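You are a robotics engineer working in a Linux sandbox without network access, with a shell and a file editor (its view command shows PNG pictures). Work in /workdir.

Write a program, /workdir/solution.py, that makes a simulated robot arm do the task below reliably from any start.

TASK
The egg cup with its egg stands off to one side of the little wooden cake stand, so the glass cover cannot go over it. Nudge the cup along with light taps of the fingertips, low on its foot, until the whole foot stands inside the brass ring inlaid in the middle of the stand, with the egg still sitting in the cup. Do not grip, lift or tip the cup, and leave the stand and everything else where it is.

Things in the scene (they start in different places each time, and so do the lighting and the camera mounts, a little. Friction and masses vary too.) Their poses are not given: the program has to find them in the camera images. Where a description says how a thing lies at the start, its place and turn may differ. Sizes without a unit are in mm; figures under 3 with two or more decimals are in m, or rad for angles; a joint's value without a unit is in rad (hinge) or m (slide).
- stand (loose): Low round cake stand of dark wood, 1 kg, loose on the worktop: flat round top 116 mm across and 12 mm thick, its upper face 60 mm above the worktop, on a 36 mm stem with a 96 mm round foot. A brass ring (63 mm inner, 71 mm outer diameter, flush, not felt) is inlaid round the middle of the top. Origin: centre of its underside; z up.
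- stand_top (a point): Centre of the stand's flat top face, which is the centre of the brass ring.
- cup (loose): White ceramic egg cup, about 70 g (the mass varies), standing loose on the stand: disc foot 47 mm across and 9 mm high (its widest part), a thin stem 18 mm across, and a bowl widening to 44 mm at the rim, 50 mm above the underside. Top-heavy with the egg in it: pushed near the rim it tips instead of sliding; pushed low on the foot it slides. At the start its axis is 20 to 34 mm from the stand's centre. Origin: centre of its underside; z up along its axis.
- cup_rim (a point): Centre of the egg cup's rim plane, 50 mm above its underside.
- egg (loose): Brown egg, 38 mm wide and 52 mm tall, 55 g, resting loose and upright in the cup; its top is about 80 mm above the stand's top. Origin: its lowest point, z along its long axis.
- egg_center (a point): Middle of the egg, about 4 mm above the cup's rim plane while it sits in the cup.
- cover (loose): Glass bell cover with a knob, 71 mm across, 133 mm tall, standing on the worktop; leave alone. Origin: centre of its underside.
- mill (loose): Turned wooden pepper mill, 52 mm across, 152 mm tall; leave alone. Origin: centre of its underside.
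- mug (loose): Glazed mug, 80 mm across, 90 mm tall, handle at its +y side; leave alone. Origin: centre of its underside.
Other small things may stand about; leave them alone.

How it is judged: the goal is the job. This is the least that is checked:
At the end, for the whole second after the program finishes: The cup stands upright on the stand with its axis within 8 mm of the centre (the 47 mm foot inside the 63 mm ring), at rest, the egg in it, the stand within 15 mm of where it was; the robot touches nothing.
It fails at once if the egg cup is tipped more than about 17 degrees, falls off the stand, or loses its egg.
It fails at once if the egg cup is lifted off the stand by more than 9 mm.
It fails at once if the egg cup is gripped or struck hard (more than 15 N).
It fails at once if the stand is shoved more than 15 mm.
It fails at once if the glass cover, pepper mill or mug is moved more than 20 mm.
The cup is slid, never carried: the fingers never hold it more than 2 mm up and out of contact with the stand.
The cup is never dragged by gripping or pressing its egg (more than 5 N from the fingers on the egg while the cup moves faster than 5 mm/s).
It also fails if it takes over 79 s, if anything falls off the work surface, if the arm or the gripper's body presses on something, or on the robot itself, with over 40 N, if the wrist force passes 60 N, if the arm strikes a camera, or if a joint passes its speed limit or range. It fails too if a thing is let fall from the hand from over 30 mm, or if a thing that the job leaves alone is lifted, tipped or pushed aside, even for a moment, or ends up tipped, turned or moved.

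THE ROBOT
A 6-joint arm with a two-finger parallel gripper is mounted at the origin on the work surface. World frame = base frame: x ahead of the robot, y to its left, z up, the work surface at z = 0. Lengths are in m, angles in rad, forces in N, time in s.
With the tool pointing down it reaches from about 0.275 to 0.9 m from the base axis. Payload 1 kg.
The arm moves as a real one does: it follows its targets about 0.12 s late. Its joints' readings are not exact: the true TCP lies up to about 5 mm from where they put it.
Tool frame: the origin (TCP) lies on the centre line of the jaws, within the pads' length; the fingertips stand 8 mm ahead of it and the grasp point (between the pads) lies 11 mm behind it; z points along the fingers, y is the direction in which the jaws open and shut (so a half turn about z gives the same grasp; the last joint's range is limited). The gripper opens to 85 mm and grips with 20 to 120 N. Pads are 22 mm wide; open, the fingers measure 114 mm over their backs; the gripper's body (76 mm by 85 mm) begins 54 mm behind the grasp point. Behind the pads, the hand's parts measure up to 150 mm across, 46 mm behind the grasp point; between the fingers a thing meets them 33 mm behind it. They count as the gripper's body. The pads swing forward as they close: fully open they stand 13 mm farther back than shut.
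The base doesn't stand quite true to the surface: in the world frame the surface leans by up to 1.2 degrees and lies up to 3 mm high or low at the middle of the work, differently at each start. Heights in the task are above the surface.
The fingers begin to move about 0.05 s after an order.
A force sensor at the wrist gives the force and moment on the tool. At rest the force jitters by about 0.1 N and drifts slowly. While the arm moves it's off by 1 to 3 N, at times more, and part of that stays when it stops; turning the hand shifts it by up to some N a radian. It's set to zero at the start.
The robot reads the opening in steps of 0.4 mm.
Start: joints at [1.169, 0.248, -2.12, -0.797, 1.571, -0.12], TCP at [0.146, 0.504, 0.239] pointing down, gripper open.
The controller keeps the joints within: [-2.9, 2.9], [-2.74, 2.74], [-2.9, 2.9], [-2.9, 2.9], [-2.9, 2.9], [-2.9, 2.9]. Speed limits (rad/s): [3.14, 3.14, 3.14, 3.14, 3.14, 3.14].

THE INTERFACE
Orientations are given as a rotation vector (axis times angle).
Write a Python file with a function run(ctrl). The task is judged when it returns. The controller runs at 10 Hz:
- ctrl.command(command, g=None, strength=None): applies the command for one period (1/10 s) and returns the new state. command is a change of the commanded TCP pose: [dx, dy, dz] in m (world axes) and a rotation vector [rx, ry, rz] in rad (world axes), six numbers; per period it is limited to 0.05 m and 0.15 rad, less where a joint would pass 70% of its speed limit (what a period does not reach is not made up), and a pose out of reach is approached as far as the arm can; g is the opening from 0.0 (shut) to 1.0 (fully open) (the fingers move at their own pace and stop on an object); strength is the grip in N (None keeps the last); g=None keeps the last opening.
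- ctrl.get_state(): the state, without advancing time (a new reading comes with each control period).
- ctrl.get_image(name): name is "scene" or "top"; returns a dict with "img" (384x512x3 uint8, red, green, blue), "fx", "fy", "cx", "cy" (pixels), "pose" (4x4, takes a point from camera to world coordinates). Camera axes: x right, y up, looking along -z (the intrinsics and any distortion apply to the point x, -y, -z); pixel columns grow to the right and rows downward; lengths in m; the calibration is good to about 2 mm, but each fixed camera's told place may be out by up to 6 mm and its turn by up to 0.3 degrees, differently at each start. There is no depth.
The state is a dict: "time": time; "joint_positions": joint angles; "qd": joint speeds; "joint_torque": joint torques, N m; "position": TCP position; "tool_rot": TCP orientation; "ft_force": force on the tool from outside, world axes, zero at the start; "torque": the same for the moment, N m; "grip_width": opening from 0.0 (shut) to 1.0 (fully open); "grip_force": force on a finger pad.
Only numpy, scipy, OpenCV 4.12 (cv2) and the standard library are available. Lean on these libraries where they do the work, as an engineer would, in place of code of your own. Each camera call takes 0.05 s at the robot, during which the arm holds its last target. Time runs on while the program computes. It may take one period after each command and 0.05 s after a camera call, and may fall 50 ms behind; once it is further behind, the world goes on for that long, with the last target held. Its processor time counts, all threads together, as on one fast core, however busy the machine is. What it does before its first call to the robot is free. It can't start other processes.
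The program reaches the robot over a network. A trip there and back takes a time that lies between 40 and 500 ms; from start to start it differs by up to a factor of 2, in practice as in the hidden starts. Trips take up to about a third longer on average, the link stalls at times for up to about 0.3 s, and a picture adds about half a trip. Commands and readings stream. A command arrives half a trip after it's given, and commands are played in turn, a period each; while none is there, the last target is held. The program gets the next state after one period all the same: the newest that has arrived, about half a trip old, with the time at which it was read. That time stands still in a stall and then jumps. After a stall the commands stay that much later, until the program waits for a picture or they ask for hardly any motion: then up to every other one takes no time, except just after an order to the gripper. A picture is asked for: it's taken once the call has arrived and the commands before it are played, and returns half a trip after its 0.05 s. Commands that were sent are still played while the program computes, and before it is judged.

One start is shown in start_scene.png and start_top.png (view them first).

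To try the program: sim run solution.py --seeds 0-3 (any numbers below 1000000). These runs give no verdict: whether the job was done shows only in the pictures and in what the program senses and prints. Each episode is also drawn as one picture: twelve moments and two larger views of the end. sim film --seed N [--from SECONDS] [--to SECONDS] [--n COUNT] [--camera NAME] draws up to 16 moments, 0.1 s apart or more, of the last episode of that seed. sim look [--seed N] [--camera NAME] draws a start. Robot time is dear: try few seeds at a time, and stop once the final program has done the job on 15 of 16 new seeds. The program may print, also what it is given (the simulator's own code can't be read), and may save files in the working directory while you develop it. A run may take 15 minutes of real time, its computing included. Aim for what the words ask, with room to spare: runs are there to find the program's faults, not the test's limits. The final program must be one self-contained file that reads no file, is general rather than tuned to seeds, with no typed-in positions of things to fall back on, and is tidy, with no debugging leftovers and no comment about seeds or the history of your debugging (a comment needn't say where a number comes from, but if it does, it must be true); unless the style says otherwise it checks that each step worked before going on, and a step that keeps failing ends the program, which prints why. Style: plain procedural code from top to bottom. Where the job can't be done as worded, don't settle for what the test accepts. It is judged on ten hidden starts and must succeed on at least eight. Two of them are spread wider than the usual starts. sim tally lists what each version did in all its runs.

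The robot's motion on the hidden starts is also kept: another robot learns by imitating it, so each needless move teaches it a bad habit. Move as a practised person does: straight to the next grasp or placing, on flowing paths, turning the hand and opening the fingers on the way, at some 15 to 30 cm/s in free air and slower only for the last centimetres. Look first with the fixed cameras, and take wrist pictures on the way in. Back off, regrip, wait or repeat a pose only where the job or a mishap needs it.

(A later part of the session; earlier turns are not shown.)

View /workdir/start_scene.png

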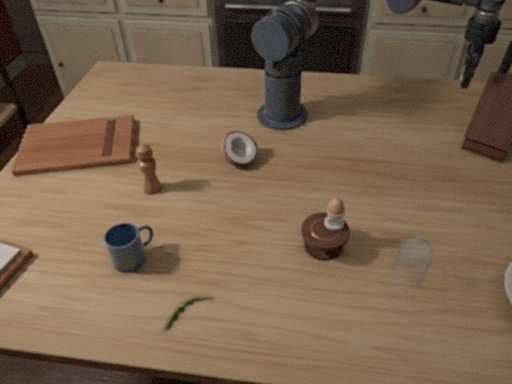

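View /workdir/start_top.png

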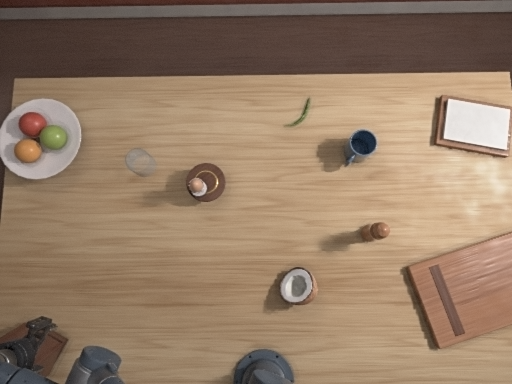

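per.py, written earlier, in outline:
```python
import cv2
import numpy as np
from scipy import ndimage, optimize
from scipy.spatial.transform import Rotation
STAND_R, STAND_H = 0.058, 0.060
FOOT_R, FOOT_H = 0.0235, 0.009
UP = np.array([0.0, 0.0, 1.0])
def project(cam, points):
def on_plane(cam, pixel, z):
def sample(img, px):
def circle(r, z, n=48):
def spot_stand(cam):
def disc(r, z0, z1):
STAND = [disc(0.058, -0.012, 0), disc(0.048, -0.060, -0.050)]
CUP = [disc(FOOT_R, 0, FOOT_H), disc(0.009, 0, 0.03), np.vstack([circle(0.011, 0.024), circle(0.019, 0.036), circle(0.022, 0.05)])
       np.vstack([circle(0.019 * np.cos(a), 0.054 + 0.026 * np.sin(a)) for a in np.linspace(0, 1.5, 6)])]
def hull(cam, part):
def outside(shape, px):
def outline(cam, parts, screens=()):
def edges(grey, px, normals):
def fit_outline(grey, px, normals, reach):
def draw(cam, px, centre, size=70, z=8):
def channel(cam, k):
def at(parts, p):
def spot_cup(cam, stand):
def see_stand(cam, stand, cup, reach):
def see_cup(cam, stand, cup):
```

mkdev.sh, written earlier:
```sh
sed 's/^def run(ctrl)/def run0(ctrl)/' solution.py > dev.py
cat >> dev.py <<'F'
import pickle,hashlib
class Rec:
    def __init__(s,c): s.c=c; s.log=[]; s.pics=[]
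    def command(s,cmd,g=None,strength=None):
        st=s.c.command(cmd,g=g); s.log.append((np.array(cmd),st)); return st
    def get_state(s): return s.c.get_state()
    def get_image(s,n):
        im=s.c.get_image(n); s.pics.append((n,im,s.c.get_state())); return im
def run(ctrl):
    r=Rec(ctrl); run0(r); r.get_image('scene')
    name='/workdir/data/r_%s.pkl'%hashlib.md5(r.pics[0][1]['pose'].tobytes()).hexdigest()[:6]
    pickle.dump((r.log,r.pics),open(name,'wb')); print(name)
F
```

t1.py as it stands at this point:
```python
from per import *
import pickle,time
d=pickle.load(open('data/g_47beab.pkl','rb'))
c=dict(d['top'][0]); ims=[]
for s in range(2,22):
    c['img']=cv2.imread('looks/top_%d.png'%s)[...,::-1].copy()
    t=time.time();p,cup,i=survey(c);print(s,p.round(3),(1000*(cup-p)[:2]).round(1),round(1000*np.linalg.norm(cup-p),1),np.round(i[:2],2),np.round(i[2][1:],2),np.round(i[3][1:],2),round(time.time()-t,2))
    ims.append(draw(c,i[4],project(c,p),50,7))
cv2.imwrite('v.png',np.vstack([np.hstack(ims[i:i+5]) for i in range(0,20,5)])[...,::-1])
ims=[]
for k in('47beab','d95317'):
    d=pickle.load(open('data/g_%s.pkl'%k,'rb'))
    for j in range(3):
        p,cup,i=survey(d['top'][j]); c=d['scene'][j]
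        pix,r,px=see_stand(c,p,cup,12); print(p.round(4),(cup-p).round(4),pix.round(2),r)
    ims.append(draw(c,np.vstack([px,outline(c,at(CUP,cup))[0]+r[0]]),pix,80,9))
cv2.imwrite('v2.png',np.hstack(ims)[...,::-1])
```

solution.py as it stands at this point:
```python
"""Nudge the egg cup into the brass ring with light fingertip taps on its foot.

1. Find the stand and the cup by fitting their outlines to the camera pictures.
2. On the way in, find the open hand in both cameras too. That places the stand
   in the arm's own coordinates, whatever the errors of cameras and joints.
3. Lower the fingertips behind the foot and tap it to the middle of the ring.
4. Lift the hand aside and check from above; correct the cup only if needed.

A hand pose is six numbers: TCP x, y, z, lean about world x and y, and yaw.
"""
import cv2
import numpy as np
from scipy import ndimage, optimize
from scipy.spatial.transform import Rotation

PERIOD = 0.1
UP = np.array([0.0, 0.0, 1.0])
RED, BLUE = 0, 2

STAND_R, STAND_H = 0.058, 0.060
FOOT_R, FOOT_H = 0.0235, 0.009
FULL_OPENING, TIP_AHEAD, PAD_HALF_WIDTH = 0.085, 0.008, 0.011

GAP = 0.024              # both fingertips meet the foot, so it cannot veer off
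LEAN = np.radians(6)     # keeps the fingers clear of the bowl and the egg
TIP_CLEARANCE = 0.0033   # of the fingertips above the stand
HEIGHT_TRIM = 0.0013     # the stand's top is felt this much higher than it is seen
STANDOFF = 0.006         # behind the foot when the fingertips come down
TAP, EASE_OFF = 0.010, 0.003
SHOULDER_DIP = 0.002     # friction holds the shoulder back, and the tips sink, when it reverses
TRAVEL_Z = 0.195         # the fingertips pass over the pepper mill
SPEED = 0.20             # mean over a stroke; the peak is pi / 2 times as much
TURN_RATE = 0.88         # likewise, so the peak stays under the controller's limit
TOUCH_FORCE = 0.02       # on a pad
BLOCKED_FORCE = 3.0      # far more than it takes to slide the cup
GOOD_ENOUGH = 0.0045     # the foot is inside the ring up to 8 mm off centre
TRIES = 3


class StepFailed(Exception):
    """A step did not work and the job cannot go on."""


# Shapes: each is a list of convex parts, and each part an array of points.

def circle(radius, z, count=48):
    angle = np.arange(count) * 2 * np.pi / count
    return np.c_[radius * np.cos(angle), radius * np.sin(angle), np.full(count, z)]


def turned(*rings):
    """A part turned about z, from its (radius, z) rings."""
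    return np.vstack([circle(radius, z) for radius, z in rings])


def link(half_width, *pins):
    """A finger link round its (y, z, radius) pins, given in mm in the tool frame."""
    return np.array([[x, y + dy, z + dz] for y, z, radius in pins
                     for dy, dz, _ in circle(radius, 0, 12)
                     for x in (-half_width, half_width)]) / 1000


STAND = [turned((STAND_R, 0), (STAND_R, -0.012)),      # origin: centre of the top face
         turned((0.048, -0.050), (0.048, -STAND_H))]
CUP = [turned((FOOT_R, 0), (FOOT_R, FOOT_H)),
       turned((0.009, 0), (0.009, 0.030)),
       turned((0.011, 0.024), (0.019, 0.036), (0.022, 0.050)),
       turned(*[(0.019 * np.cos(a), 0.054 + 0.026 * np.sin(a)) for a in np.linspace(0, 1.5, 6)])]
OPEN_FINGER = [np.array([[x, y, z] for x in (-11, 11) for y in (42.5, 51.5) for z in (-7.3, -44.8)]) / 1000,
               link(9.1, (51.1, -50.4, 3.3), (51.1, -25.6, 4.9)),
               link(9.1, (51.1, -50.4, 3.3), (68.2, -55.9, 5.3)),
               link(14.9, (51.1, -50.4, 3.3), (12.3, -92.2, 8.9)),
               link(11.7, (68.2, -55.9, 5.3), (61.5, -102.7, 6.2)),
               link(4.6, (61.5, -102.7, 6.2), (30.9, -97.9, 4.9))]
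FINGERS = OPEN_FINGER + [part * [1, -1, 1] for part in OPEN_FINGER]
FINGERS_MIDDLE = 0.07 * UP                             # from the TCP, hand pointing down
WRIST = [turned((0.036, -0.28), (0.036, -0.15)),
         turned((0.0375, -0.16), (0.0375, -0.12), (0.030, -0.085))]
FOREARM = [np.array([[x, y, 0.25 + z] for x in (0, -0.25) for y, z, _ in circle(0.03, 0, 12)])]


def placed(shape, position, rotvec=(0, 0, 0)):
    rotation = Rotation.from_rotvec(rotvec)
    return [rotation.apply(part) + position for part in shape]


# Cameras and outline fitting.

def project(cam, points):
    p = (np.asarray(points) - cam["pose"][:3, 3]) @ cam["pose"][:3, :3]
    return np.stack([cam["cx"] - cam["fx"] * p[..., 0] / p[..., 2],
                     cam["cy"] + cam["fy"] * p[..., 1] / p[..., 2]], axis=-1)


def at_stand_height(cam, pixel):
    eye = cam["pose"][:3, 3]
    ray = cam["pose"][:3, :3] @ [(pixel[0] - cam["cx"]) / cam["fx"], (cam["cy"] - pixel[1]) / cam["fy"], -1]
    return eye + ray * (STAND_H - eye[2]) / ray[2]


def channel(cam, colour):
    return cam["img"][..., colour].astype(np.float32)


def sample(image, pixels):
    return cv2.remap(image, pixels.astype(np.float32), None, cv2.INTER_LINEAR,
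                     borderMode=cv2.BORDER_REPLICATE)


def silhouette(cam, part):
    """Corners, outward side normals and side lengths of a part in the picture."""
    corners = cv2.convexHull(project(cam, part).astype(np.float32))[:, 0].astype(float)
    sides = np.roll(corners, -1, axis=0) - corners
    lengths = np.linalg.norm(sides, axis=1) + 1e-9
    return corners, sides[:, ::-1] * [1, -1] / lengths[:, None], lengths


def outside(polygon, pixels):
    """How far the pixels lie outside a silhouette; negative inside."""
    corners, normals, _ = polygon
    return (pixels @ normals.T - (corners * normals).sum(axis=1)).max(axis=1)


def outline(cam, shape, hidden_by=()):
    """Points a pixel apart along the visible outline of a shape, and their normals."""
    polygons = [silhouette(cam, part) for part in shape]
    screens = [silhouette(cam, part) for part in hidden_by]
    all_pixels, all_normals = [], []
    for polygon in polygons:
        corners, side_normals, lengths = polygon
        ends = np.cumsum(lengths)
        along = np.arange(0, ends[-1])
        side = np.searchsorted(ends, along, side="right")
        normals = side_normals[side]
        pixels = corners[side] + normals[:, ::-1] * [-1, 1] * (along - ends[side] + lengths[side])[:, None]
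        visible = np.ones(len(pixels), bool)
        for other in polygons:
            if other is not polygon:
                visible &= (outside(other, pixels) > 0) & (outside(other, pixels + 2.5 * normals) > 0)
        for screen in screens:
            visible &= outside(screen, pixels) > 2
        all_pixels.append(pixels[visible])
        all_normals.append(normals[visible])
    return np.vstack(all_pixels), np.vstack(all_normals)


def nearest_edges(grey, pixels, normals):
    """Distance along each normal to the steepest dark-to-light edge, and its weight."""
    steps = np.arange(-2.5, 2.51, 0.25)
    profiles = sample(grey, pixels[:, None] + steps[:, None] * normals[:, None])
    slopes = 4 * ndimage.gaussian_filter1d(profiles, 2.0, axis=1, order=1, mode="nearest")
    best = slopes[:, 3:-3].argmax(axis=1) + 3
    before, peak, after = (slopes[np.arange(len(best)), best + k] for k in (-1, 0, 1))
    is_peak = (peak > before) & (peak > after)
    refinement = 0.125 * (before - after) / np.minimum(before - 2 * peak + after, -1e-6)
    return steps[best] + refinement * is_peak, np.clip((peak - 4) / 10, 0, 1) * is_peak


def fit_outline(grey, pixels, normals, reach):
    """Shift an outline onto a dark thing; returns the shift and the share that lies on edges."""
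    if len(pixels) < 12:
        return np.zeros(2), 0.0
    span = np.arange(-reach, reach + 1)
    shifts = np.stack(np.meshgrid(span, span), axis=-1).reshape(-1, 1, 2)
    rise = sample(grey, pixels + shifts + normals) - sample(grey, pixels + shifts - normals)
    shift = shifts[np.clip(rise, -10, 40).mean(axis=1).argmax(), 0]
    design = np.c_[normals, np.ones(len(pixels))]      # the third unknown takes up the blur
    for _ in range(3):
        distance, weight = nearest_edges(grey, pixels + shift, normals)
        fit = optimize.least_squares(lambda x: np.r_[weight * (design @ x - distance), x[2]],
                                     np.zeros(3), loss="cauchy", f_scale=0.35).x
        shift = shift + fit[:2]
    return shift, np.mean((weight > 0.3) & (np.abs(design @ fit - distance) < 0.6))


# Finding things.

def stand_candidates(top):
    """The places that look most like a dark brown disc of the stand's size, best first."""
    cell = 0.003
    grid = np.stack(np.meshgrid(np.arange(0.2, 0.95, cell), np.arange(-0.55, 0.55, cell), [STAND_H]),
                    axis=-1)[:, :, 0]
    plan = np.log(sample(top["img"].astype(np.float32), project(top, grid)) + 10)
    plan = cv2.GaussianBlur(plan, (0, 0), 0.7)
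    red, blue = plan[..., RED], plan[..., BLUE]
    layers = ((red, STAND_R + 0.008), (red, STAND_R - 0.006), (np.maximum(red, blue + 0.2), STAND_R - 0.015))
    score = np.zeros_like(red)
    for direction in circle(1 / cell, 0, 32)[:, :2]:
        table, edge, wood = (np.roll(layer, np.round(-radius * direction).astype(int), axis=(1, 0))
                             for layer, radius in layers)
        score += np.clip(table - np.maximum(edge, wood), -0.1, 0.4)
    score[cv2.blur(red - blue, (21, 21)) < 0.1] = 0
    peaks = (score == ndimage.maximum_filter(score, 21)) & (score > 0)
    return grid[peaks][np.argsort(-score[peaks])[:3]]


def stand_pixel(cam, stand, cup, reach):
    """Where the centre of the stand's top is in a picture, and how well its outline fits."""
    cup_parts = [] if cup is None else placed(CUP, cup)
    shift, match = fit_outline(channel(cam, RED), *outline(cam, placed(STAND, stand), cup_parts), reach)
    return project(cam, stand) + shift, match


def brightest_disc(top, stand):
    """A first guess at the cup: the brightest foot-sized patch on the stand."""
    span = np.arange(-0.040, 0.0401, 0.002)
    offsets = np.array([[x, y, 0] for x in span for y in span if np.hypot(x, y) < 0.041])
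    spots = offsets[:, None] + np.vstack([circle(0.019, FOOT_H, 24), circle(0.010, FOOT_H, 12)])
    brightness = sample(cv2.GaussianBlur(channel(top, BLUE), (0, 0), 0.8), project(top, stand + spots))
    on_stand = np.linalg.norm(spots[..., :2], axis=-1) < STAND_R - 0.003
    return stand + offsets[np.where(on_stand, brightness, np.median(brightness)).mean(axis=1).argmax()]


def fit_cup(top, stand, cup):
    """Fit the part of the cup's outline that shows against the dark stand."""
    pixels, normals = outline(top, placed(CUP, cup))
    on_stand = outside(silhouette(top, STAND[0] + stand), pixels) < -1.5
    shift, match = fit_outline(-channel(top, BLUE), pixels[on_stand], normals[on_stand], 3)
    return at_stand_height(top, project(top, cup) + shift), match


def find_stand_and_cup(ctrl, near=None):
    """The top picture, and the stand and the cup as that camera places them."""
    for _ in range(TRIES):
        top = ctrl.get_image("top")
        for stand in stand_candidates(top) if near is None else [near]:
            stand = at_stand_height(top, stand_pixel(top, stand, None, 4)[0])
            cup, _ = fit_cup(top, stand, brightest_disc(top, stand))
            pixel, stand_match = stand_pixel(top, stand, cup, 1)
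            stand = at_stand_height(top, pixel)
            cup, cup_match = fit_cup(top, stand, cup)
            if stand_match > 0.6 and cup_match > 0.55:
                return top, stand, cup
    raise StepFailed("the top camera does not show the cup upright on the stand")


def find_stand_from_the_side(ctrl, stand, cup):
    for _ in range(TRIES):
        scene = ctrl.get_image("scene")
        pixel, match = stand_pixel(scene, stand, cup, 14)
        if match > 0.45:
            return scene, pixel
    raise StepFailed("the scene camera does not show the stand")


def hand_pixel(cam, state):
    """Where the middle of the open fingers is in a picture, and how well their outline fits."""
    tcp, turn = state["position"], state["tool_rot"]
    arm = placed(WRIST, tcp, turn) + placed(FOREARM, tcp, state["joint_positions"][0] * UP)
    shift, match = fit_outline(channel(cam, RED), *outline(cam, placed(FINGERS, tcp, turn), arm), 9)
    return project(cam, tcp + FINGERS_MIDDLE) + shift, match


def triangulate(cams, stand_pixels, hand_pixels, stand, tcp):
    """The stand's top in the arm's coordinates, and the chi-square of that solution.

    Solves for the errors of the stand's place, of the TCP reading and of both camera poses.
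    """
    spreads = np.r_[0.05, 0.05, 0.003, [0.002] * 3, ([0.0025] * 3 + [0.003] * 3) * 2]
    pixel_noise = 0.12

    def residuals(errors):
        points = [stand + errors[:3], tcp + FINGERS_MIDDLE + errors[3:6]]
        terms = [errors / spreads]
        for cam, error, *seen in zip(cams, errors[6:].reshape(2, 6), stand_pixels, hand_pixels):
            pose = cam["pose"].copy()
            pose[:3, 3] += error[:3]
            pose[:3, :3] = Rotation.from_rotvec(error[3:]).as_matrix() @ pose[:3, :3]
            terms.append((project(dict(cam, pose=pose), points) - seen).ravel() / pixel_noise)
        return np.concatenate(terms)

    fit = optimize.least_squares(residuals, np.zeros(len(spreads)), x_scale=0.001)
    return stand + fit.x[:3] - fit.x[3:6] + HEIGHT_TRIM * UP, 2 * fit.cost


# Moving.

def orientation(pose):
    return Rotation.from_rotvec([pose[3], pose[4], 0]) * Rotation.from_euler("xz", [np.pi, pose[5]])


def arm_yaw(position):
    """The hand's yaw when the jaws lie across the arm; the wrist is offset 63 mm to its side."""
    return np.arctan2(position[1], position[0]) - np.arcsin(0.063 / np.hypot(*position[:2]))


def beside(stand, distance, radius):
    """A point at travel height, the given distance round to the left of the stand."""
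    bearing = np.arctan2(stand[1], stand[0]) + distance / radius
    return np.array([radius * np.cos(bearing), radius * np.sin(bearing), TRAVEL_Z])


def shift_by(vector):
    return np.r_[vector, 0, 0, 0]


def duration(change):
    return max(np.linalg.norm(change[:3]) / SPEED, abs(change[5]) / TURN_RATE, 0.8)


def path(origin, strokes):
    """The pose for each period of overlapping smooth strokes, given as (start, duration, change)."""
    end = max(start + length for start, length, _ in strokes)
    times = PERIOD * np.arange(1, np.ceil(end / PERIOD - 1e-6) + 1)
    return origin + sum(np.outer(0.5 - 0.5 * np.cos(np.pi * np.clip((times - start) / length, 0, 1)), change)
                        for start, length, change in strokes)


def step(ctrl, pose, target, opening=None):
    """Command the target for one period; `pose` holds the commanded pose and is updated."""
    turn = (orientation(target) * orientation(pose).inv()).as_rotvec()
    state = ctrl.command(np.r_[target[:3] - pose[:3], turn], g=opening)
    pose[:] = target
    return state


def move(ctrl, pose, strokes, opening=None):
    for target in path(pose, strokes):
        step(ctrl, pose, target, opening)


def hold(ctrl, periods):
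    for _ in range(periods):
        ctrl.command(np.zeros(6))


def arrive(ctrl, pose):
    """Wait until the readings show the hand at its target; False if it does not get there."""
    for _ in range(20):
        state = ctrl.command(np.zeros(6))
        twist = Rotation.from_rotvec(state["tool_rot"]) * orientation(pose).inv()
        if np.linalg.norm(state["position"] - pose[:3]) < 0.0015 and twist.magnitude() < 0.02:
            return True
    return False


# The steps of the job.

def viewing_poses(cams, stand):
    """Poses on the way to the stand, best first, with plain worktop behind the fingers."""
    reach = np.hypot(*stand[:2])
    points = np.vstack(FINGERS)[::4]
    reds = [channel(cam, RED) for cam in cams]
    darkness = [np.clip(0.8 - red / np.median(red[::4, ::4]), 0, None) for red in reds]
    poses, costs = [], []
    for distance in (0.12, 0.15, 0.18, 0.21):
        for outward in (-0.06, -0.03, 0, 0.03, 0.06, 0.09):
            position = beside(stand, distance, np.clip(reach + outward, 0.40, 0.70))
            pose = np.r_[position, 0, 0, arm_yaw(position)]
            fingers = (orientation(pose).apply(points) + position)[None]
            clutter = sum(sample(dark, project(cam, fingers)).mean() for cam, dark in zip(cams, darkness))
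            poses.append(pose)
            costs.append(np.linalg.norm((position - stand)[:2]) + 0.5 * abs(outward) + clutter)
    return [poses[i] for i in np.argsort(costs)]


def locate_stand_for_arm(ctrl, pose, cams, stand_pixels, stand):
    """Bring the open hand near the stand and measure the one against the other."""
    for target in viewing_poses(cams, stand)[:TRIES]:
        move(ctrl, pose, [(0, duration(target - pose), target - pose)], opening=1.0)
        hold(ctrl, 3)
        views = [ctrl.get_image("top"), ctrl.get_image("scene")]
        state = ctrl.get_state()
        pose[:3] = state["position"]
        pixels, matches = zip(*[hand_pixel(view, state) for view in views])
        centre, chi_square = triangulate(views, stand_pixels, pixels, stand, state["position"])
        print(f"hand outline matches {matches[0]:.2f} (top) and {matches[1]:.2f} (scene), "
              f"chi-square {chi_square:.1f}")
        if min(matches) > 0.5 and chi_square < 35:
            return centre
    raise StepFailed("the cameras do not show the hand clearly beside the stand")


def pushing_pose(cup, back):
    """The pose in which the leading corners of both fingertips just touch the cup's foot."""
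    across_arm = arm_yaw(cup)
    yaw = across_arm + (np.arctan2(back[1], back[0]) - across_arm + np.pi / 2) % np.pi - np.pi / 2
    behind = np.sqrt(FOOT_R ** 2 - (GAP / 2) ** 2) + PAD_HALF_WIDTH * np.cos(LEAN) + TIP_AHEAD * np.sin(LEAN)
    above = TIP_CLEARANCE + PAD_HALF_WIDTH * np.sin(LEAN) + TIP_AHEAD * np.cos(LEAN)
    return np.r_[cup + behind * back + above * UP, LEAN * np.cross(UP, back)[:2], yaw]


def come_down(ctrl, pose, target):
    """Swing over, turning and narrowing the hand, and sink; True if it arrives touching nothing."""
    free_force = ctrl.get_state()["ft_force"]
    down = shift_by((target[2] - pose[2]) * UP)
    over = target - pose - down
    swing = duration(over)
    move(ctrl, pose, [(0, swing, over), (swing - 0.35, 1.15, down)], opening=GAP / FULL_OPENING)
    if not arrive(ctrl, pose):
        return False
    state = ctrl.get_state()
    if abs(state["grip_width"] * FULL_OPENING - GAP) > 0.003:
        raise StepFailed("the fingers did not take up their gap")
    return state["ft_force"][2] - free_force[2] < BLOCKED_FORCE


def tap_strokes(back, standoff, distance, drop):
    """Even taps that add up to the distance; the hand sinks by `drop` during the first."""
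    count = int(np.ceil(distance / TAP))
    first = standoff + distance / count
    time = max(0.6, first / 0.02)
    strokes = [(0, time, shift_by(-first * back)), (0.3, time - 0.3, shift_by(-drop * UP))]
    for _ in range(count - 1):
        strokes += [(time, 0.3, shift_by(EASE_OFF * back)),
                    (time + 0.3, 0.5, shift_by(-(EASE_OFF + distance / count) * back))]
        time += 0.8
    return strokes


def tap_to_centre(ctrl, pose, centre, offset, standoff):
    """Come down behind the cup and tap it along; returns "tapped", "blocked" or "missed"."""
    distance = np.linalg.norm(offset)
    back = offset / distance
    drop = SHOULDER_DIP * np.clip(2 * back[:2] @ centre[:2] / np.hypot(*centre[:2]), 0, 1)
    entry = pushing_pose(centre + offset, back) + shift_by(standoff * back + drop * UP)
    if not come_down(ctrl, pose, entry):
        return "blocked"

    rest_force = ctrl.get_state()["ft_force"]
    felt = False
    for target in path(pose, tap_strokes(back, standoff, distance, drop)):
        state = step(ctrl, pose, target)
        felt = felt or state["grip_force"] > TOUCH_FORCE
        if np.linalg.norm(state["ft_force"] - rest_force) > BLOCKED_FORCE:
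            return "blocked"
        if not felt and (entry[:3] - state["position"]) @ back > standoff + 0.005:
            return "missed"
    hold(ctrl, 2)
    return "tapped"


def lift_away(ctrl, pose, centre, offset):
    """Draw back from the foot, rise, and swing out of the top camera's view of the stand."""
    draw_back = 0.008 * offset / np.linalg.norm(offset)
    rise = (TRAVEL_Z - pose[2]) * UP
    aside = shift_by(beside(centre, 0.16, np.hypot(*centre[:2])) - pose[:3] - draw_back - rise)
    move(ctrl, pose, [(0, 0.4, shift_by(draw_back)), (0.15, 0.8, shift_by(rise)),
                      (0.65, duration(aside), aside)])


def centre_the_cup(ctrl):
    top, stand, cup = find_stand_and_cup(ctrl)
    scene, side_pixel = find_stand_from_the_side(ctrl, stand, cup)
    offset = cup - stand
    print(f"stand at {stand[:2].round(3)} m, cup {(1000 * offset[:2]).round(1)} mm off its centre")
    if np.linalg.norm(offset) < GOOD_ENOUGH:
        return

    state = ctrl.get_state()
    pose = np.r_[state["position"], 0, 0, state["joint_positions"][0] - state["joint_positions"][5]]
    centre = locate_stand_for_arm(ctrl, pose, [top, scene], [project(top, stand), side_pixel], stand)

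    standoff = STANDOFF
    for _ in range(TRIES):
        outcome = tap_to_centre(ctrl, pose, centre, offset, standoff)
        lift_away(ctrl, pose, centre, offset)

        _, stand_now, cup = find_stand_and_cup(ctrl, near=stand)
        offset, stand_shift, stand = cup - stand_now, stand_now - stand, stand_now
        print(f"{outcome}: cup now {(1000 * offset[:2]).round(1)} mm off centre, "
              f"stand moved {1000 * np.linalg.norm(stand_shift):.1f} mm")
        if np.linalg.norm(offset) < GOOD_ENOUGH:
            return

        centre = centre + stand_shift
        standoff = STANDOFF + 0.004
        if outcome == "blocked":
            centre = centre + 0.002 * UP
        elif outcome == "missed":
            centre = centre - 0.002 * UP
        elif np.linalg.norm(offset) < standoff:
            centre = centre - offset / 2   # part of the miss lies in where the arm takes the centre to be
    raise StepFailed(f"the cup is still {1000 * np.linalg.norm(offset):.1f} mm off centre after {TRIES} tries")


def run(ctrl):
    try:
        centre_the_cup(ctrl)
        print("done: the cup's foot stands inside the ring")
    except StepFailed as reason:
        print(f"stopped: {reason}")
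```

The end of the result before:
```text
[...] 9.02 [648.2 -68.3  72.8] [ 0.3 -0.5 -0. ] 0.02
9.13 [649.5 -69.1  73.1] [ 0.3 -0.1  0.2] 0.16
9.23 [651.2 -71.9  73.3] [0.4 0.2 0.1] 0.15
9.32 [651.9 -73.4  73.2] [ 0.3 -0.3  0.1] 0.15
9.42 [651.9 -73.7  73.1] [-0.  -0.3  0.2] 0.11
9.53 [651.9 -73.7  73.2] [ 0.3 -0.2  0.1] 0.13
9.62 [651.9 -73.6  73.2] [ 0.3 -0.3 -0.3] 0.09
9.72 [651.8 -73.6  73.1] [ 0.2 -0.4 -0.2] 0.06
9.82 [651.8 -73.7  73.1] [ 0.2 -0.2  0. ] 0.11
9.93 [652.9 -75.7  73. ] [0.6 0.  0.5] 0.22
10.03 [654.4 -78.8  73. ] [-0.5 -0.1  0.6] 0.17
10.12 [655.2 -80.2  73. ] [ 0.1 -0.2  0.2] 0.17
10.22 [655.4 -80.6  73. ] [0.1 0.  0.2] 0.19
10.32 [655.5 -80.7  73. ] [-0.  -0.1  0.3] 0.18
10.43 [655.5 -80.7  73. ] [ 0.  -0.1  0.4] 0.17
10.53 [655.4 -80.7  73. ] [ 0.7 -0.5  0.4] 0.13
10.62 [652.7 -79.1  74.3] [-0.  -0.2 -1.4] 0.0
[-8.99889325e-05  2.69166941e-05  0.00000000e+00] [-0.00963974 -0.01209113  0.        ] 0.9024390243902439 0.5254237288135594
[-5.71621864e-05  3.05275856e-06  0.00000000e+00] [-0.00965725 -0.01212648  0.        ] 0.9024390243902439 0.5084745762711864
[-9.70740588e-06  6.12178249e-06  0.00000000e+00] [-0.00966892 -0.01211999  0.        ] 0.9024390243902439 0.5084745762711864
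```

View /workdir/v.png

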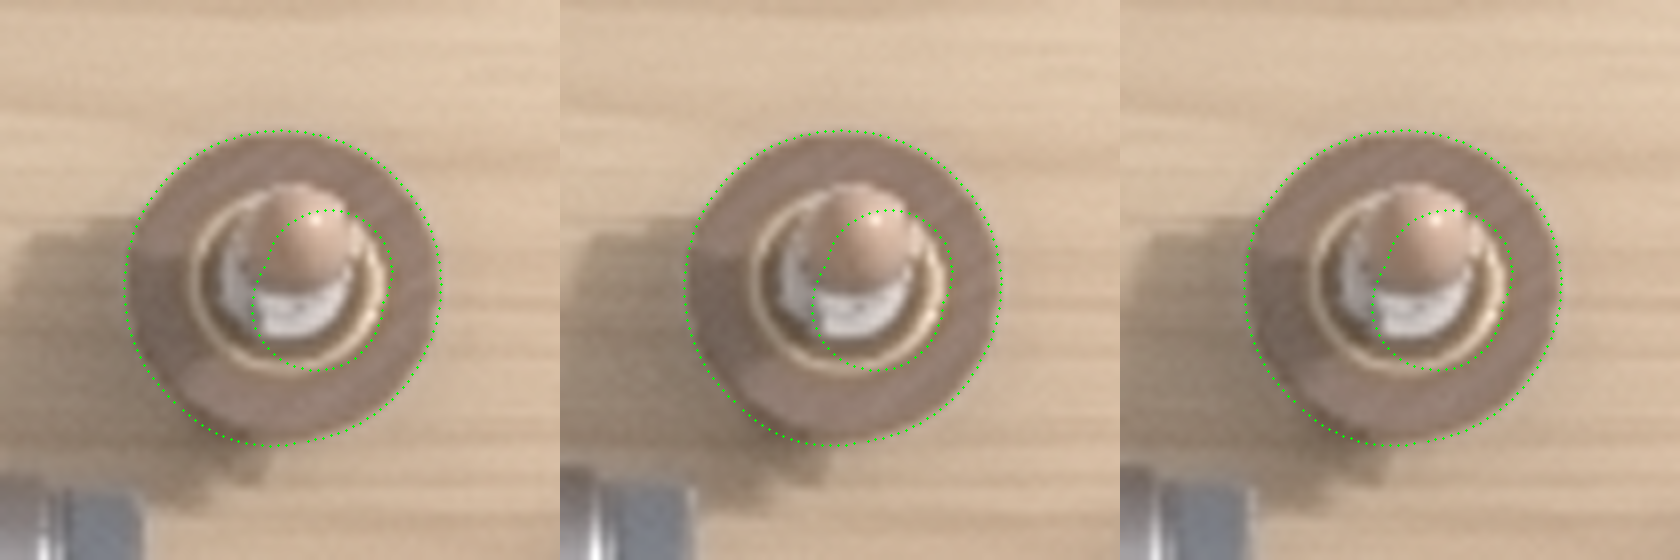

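```bash
cd /workdir; python3 - <<'E'
s=open('solution.py').read()
def rep(a,b):
    global s
    assert s.count(a)==1,a
    s=s.replace(a,b)
def block(a,b,new):
    global s
    s=s[:s.index(a)]+new+s[s.index(b):]
block("def brightest_disc","def fit_cup",'''def guess_cup(top, stand):
    """The place on the stand where the cup's outline has light inside it and dark outside."""
    span = np.arange(-0.040, 0.0401, 0.002)
    places = stand + np.array([[x, y, 0] for x in span for y in span if np.hypot(x, y) < 0.041])
    without_ring = cv2.morphologyEx(channel(top, BLUE), cv2.MORPH_OPEN, np.ones((3, 3)))
    bare = np.zeros(without_ring.shape, np.uint8)
    cv2.fillConvexPoly(bare, np.int32(project(top, stand + circle(STAND_R - 0.004, 0)).round()), 1)
    lightness = np.clip(without_ring - np.median(without_ring[bare > 0]), 0, 60) * bare
    pixels, normals = outline(top, placed(CUP, stand))
    pixels = pixels + (project(top, places) - project(top, stand))[:, None]
    score = sum(sample(lightness, pixels - depth * normals) - sample(lightness, pixels + depth * normals)
                for depth in (1.5, 3))
    return places[score.mean(axis=1).argmax()]


''')
rep("brightest_disc(top, stand))","guess_cup(top, stand))")
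rep("normals[on_stand], 3)","normals[on_stand], 1)")
rep("GOOD_ENOUGH = 0.0045     #","GOOD_ENOUGH = 0.005      #")
rep("TOUCH_FORCE =","BASE_SLACK = 0.003       # friction makes the base swallow this much of a reversal\nTOUCH_FORCE =")
# keep the two friction figures together
s=s.replace("BASE_SLACK = 0.003       # friction makes the base swallow this much of a reversal\n","")
rep("TRAVEL_Z =","BASE_SLACK = 0.003       # and the base swallows this much of a sideways reversal\nTRAVEL_Z =")
rep("def tap_strokes(back, standoff, distance, drop):","def tap_strokes(back, standoff, distance, ease_off, drop):")
rep("shift_by(EASE_OFF * back)","shift_by(ease_off * back)")
rep("(time + 0.3, 0.5, shift_by(-(EASE_OFF + distance / count) * back))]\n        time += 0.8","(time + 0.3, 0.6, shift_by(-(ease_off + distance / count) * back))]\n        time += 0.9")
rep("    drop = SHOULDER_DIP * np.clip(2 * back[:2] @ centre[:2] / np.hypot(*centre[:2]), 0, 1)\n","    towards_base = back[:2] @ centre[:2] / np.hypot(*centre[:2])\n    drop = SHOULDER_DIP * np.clip(2 * towards_base, 0, 1)\n    ease_off = EASE_OFF + BASE_SLACK * (1 - towards_base ** 2)\n")
rep("tap_strokes(back, standoff, distance, drop)):","tap_strokes(back, standoff, distance, ease_off, drop)):")
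open('solution.py','w').write(s)
E
cat > t2.py <<'E'
import pickle,glob,time
from solution import *
from per import draw
class C:
    def __init__(s,d): s.d=d
    def get_image(s,n): return s.d
T=[]
c=pickle.load(open('data/g_47beab.pkl','rb'))['top'][0]
for s in range(2,22): T.append(dict(c,img=cv2.imread('looks/top_%d.png'%s)[...,::-1].copy()))
for f in sorted(glob.glob('data/r_*.pkl')):
    T+=[p[1] for p in pickle.load(open(f,'rb'))[1] if p[0]=='top'][2:3]
ims=[]
for t in T:
    t0=time.process_time();_,st,cup=find_stand_and_cup(C(t)); t0=time.process_time()-t0
    print((1000*(cup-st))[:2].round(1),'guess err',(1000*(guess_cup(t,st)-cup))[:2].round(1),round(fit_cup(t,st,cup)[1],2),round(stand_pixel(t,st,cup,1)[1],2),round(t0,2))
    ims.append(draw(t,outline(t,placed(CUP,cup))[0],project(t,st),46,7))
while len(ims)%6: ims.append(ims[0]*0)
cv2.imwrite('v.png',np.vstack([np.hstack(ims[i:i+6]) for i in range(0,len(ims),6)])[...,::-1])
E
python3 t2.py
```

View /workdir/v.png

```text
[28.2 -7. ] guess err [-2.2 -1. ] 0.9 0.95 0.16
[-12.3 -17.9] guess err [-1.7 -2.1] 0.9 0.99 0.17
[ -8.6 -25.6] guess err [-1.4 -0.4] 0.86 0.99 0.11
[-5.1 19. ] guess err [-0.9 -3. ] 0.93 1.0 0.11
[ -7.6 -30.7] guess err [-0.4 -1.3] 0.96 0.95 0.1
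[-23.6  -1.1] guess err [-2.4 -2.9] 0.83 0.98 0.12
[31.8 -0.1] guess err [-3.8 -1.9] 0.9 1.0 0.09
[-24.8  13.6] guess err [-1.2  0.4] 0.93 0.98 0.1
[-13.4  22.6] guess err [-2.6 -0.6] 0.85 1.0 0.1
[-7.9 20.9] guess err [-2.1 -0.9] 0.96 1.0 0.1
[ 11.2 -23. ] guess err [-3.2 -3. ] 0.86 0.94 0.1
[ 17.6 -14.6] guess err [-1.6 -1.4] 0.94 0.93 0.1
[-17.8 -23.2] guess err [-2.2 -0.8] 0.89 0.96 0.13
[-14.9 -23.6] guess err [-3.1 -0.4] 0.87 0.96 0.17
[29.8 -1.3] guess err [-3.8  1.3] 0.87 0.9 0.17
[-11.   19.3] guess err [-1.  -1.3] 0.85 0.95 0.15
[ 30.3 -10. ] guess err [-4.3 -0. ] 1.0 0.86 0.17
[ 3.9 22.7] guess err [-1.9 -0.7] 0.86 0.97 0.17
[ 10.1 -25. ] guess err [-0.1 -1. ] 1.0 0.98 0.16
[-16.9  22.1] guess err [-1.1 -2.1] 0.88 0.98 0.14
[-0.3 -2.2] guess err [-3.7  0.2] 0.78 0.98 0.16
[ 0.3 -0.7] guess err [-2.3 -1.3] 0.81 0.98 0.16
[ 2.2 -1.6] guess err [-0.2 -2.4] 0.79 0.9 0.14
[ 1.3 -0.1] guess err [-1.3 -1.9] 0.88 0.9 0.16
[ 2. -1.] guess err [-2. -3.] 0.77 1.0 0.14
```

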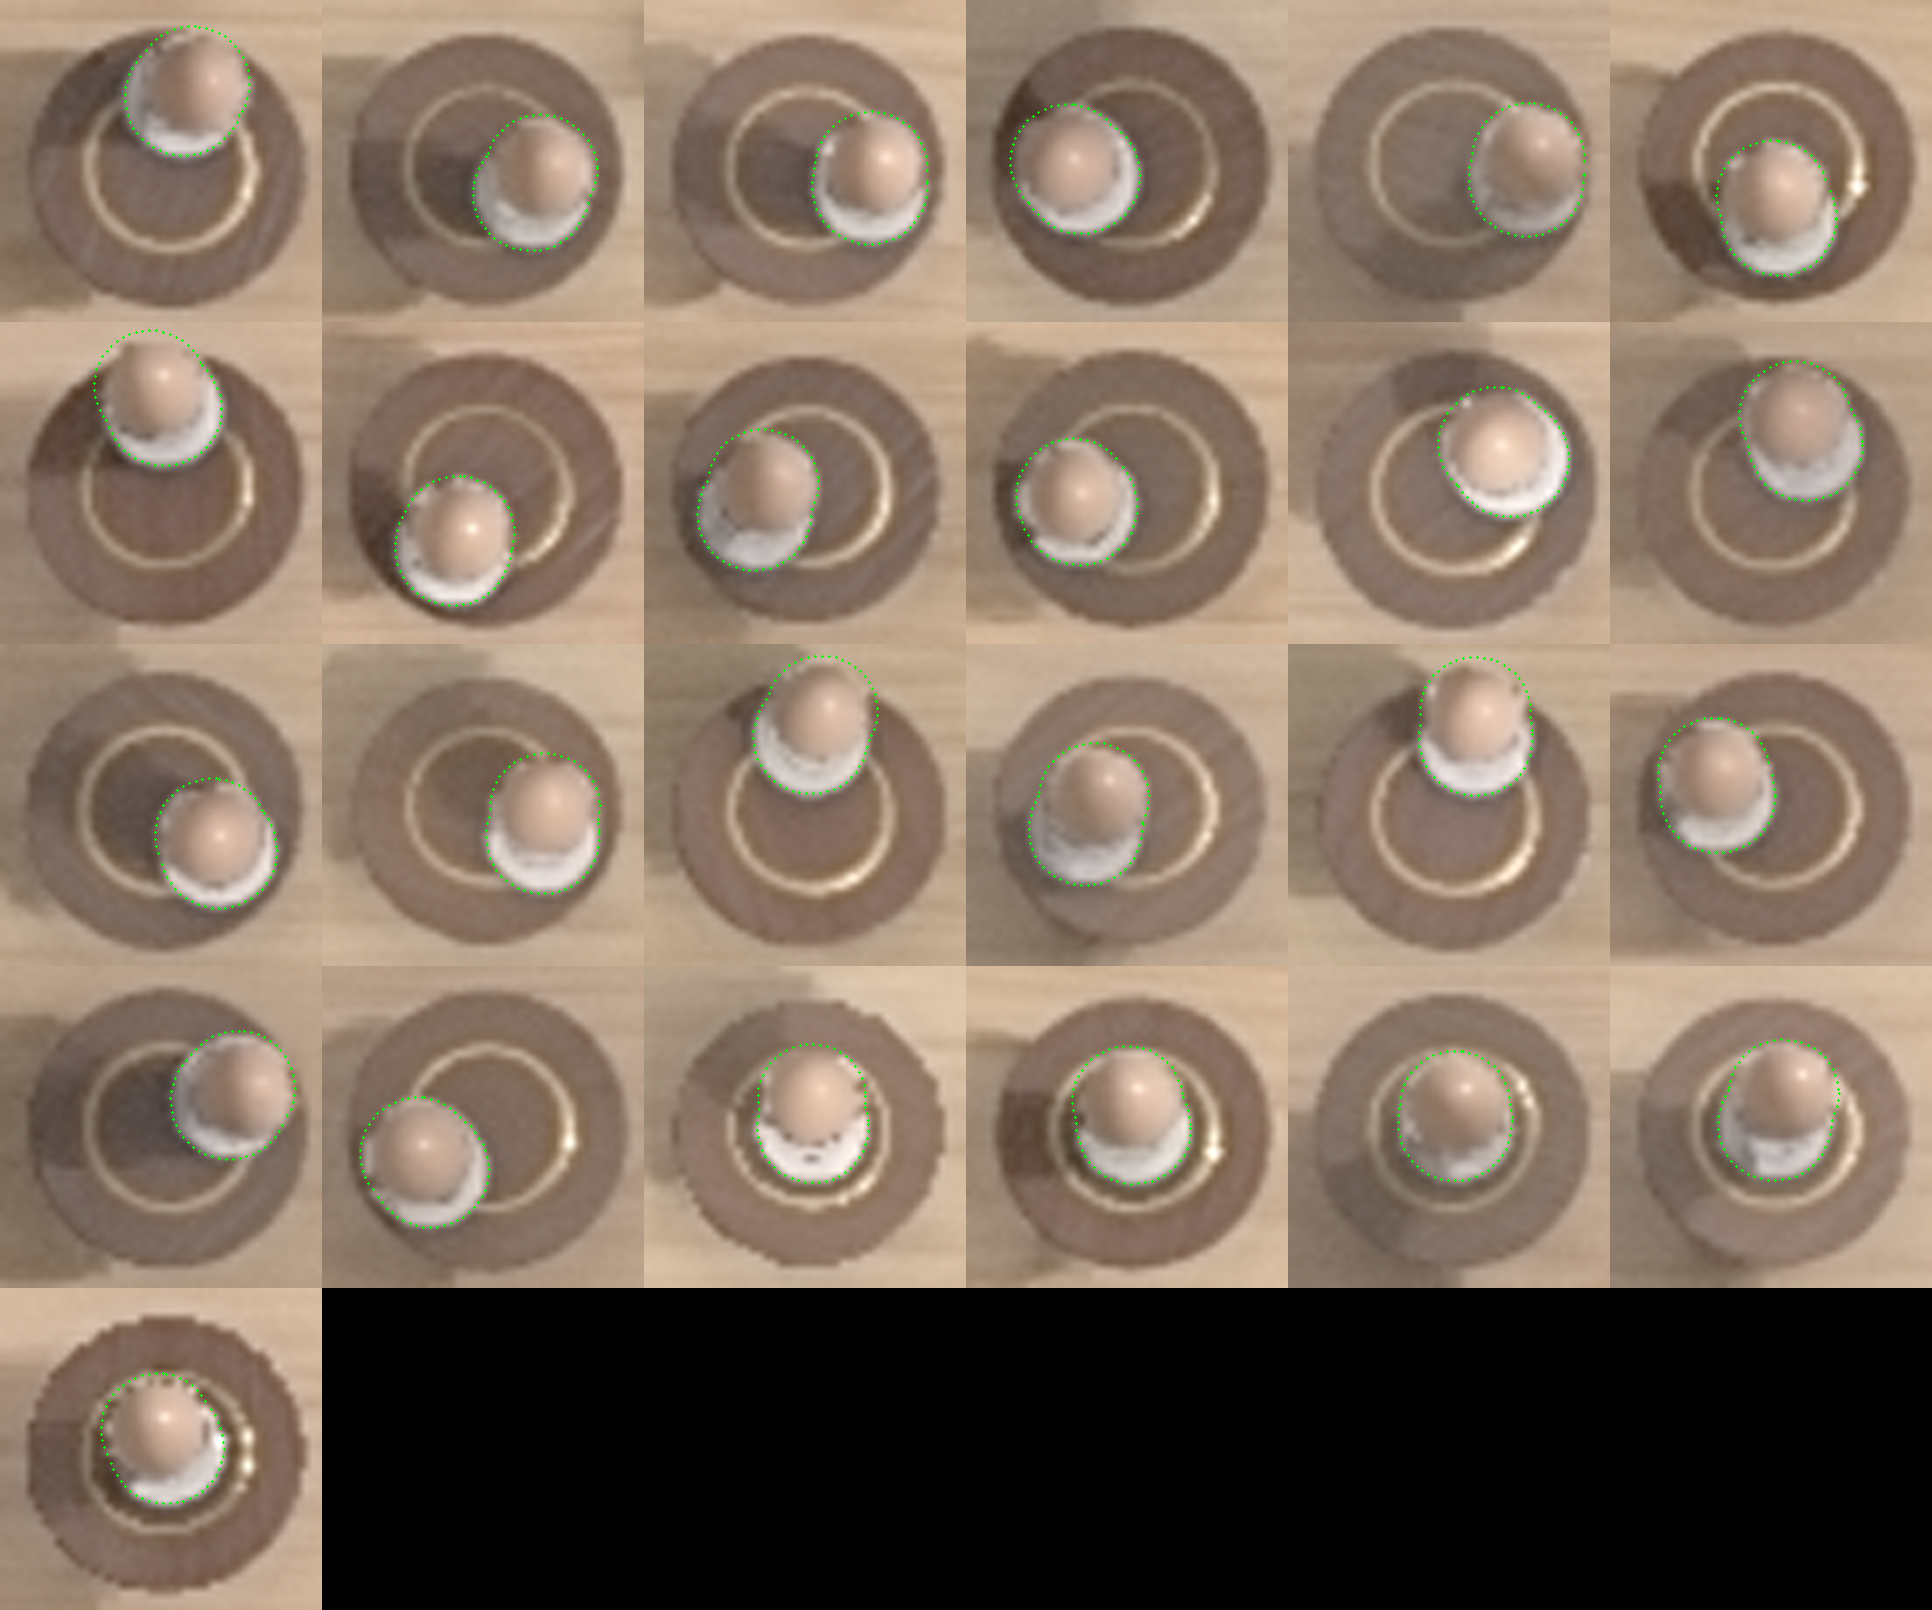

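```bash
cd /workdir; sh mkdev.sh; sim run dev.py --seeds 2,10,11,12,16
```

```text
seed 2: ran (13.84 s, 0.07 s of it while the program computed)
  peaks (forces smoothed over 0.04 s; joint_speed as a share of its limit): {'wrist_N': 1.69, 'joint_speed': 0.26}
  printed:
    stand at [ 0.435 -0.113] m, cup [29.  -6.2] mm off its centre
    hand outline matches 0.81 (top) and 0.81 (scene), chi-square 5.9
    tapped: cup now [ 0.7 -1.2] mm off centre, stand moved 0.3 mm
    done: the cup's foot stands inside the ring
    /workdir/data/r_97def8.pkl
seed 10: ran (14.85 s, 0.07 s of it while the program computed)
  peaks (forces smoothed over 0.04 s; joint_speed as a share of its limit): {'wrist_N': 1.34, 'joint_speed': 0.38}
  printed:
    stand at [ 0.639 -0.139] m, cup [-12.7  22.4] mm off its centre
    hand outline matches 0.84 (top) and 0.77 (scene), chi-square 8.2
    tapped: cup now [ 1.7 -0.1] mm off centre, stand moved 0.1 mm
    done: the cup's foot stands inside the ring
    /workdir/data/r_f2e8eb.pkl
seed 11: ran (14.24 s, 0.07 s of it while the program computed)
  peaks (forces smoothed over 0.04 s; joint_speed as a share of its limit): {'wrist_N': 1.24, 'joint_speed': 0.41}
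  printed:
    stand at [0.421 0.042] m, cup [-8.2 21.4] mm off its centre
    hand outline matches 0.85 (top) and 0.75 (scene), chi-square 3.3
    tapped: cup now [-0.8  0.3] mm off centre, stand moved 0.3 mm
    done: the cup's foot stands inside the ring
    /workdir/data/r_19558e.pkl
seed 12: ran (13.28 s, 0.06 s of it while the program computed)
  peaks (forces smoothed over 0.04 s; joint_speed as a share of its limit): {'wrist_N': 1.47, 'joint_speed': 0.31}
  printed:
    stand at [0.457 0.165] m, cup [ 11.6 -21.9] mm off its centre
    hand outline matches 0.78 (top) and 0.80 (scene), chi-square 4.0
    tapped: cup now [ 1.9 -0.9] mm off centre, stand moved 0.2 mm
    done: the cup's foot stands inside the ring
    /workdir/data/r_4df721.pkl
seed 16: ran (22.75 s)
  peaks (forces smoothed over 0.04 s; joint_speed as a share of its limit): {'wrist_N': 5.25, 'joint_speed': 0.22}
  printed:
    stand at [ 0.572 -0.119] m, cup [30.2 -1.9] mm off its centre
    hand outline matches 0.81 (top) and 0.72 (scene), chi-square 7.8
    blocked: cup now [18.  -1.4] mm off centre, stand moved 0.4 mm
    blocked: cup now [ 6.2 -0.6] mm off centre, stand moved 0.0 mm
    tapped: cup now [ 5.8 -0.8] mm off centre, stand moved 0.0 mm
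    stopped: the cup is still 5.9 mm off centre after 3 tries
    /workdir/data/r_784a48.pkl
seed 2 drawn, picture: /workdir/pics/film_21_2.png
seed 10 drawn, picture: /workdir/pics/film_21_10.png
seed 11 drawn, picture: /workdir/pics/film_21_11.png
seed 12 drawn, picture: /workdir/pics/film_21_12.png
seed 16 drawn, picture: /workdir/pics/film_21_16.png
5 run
```

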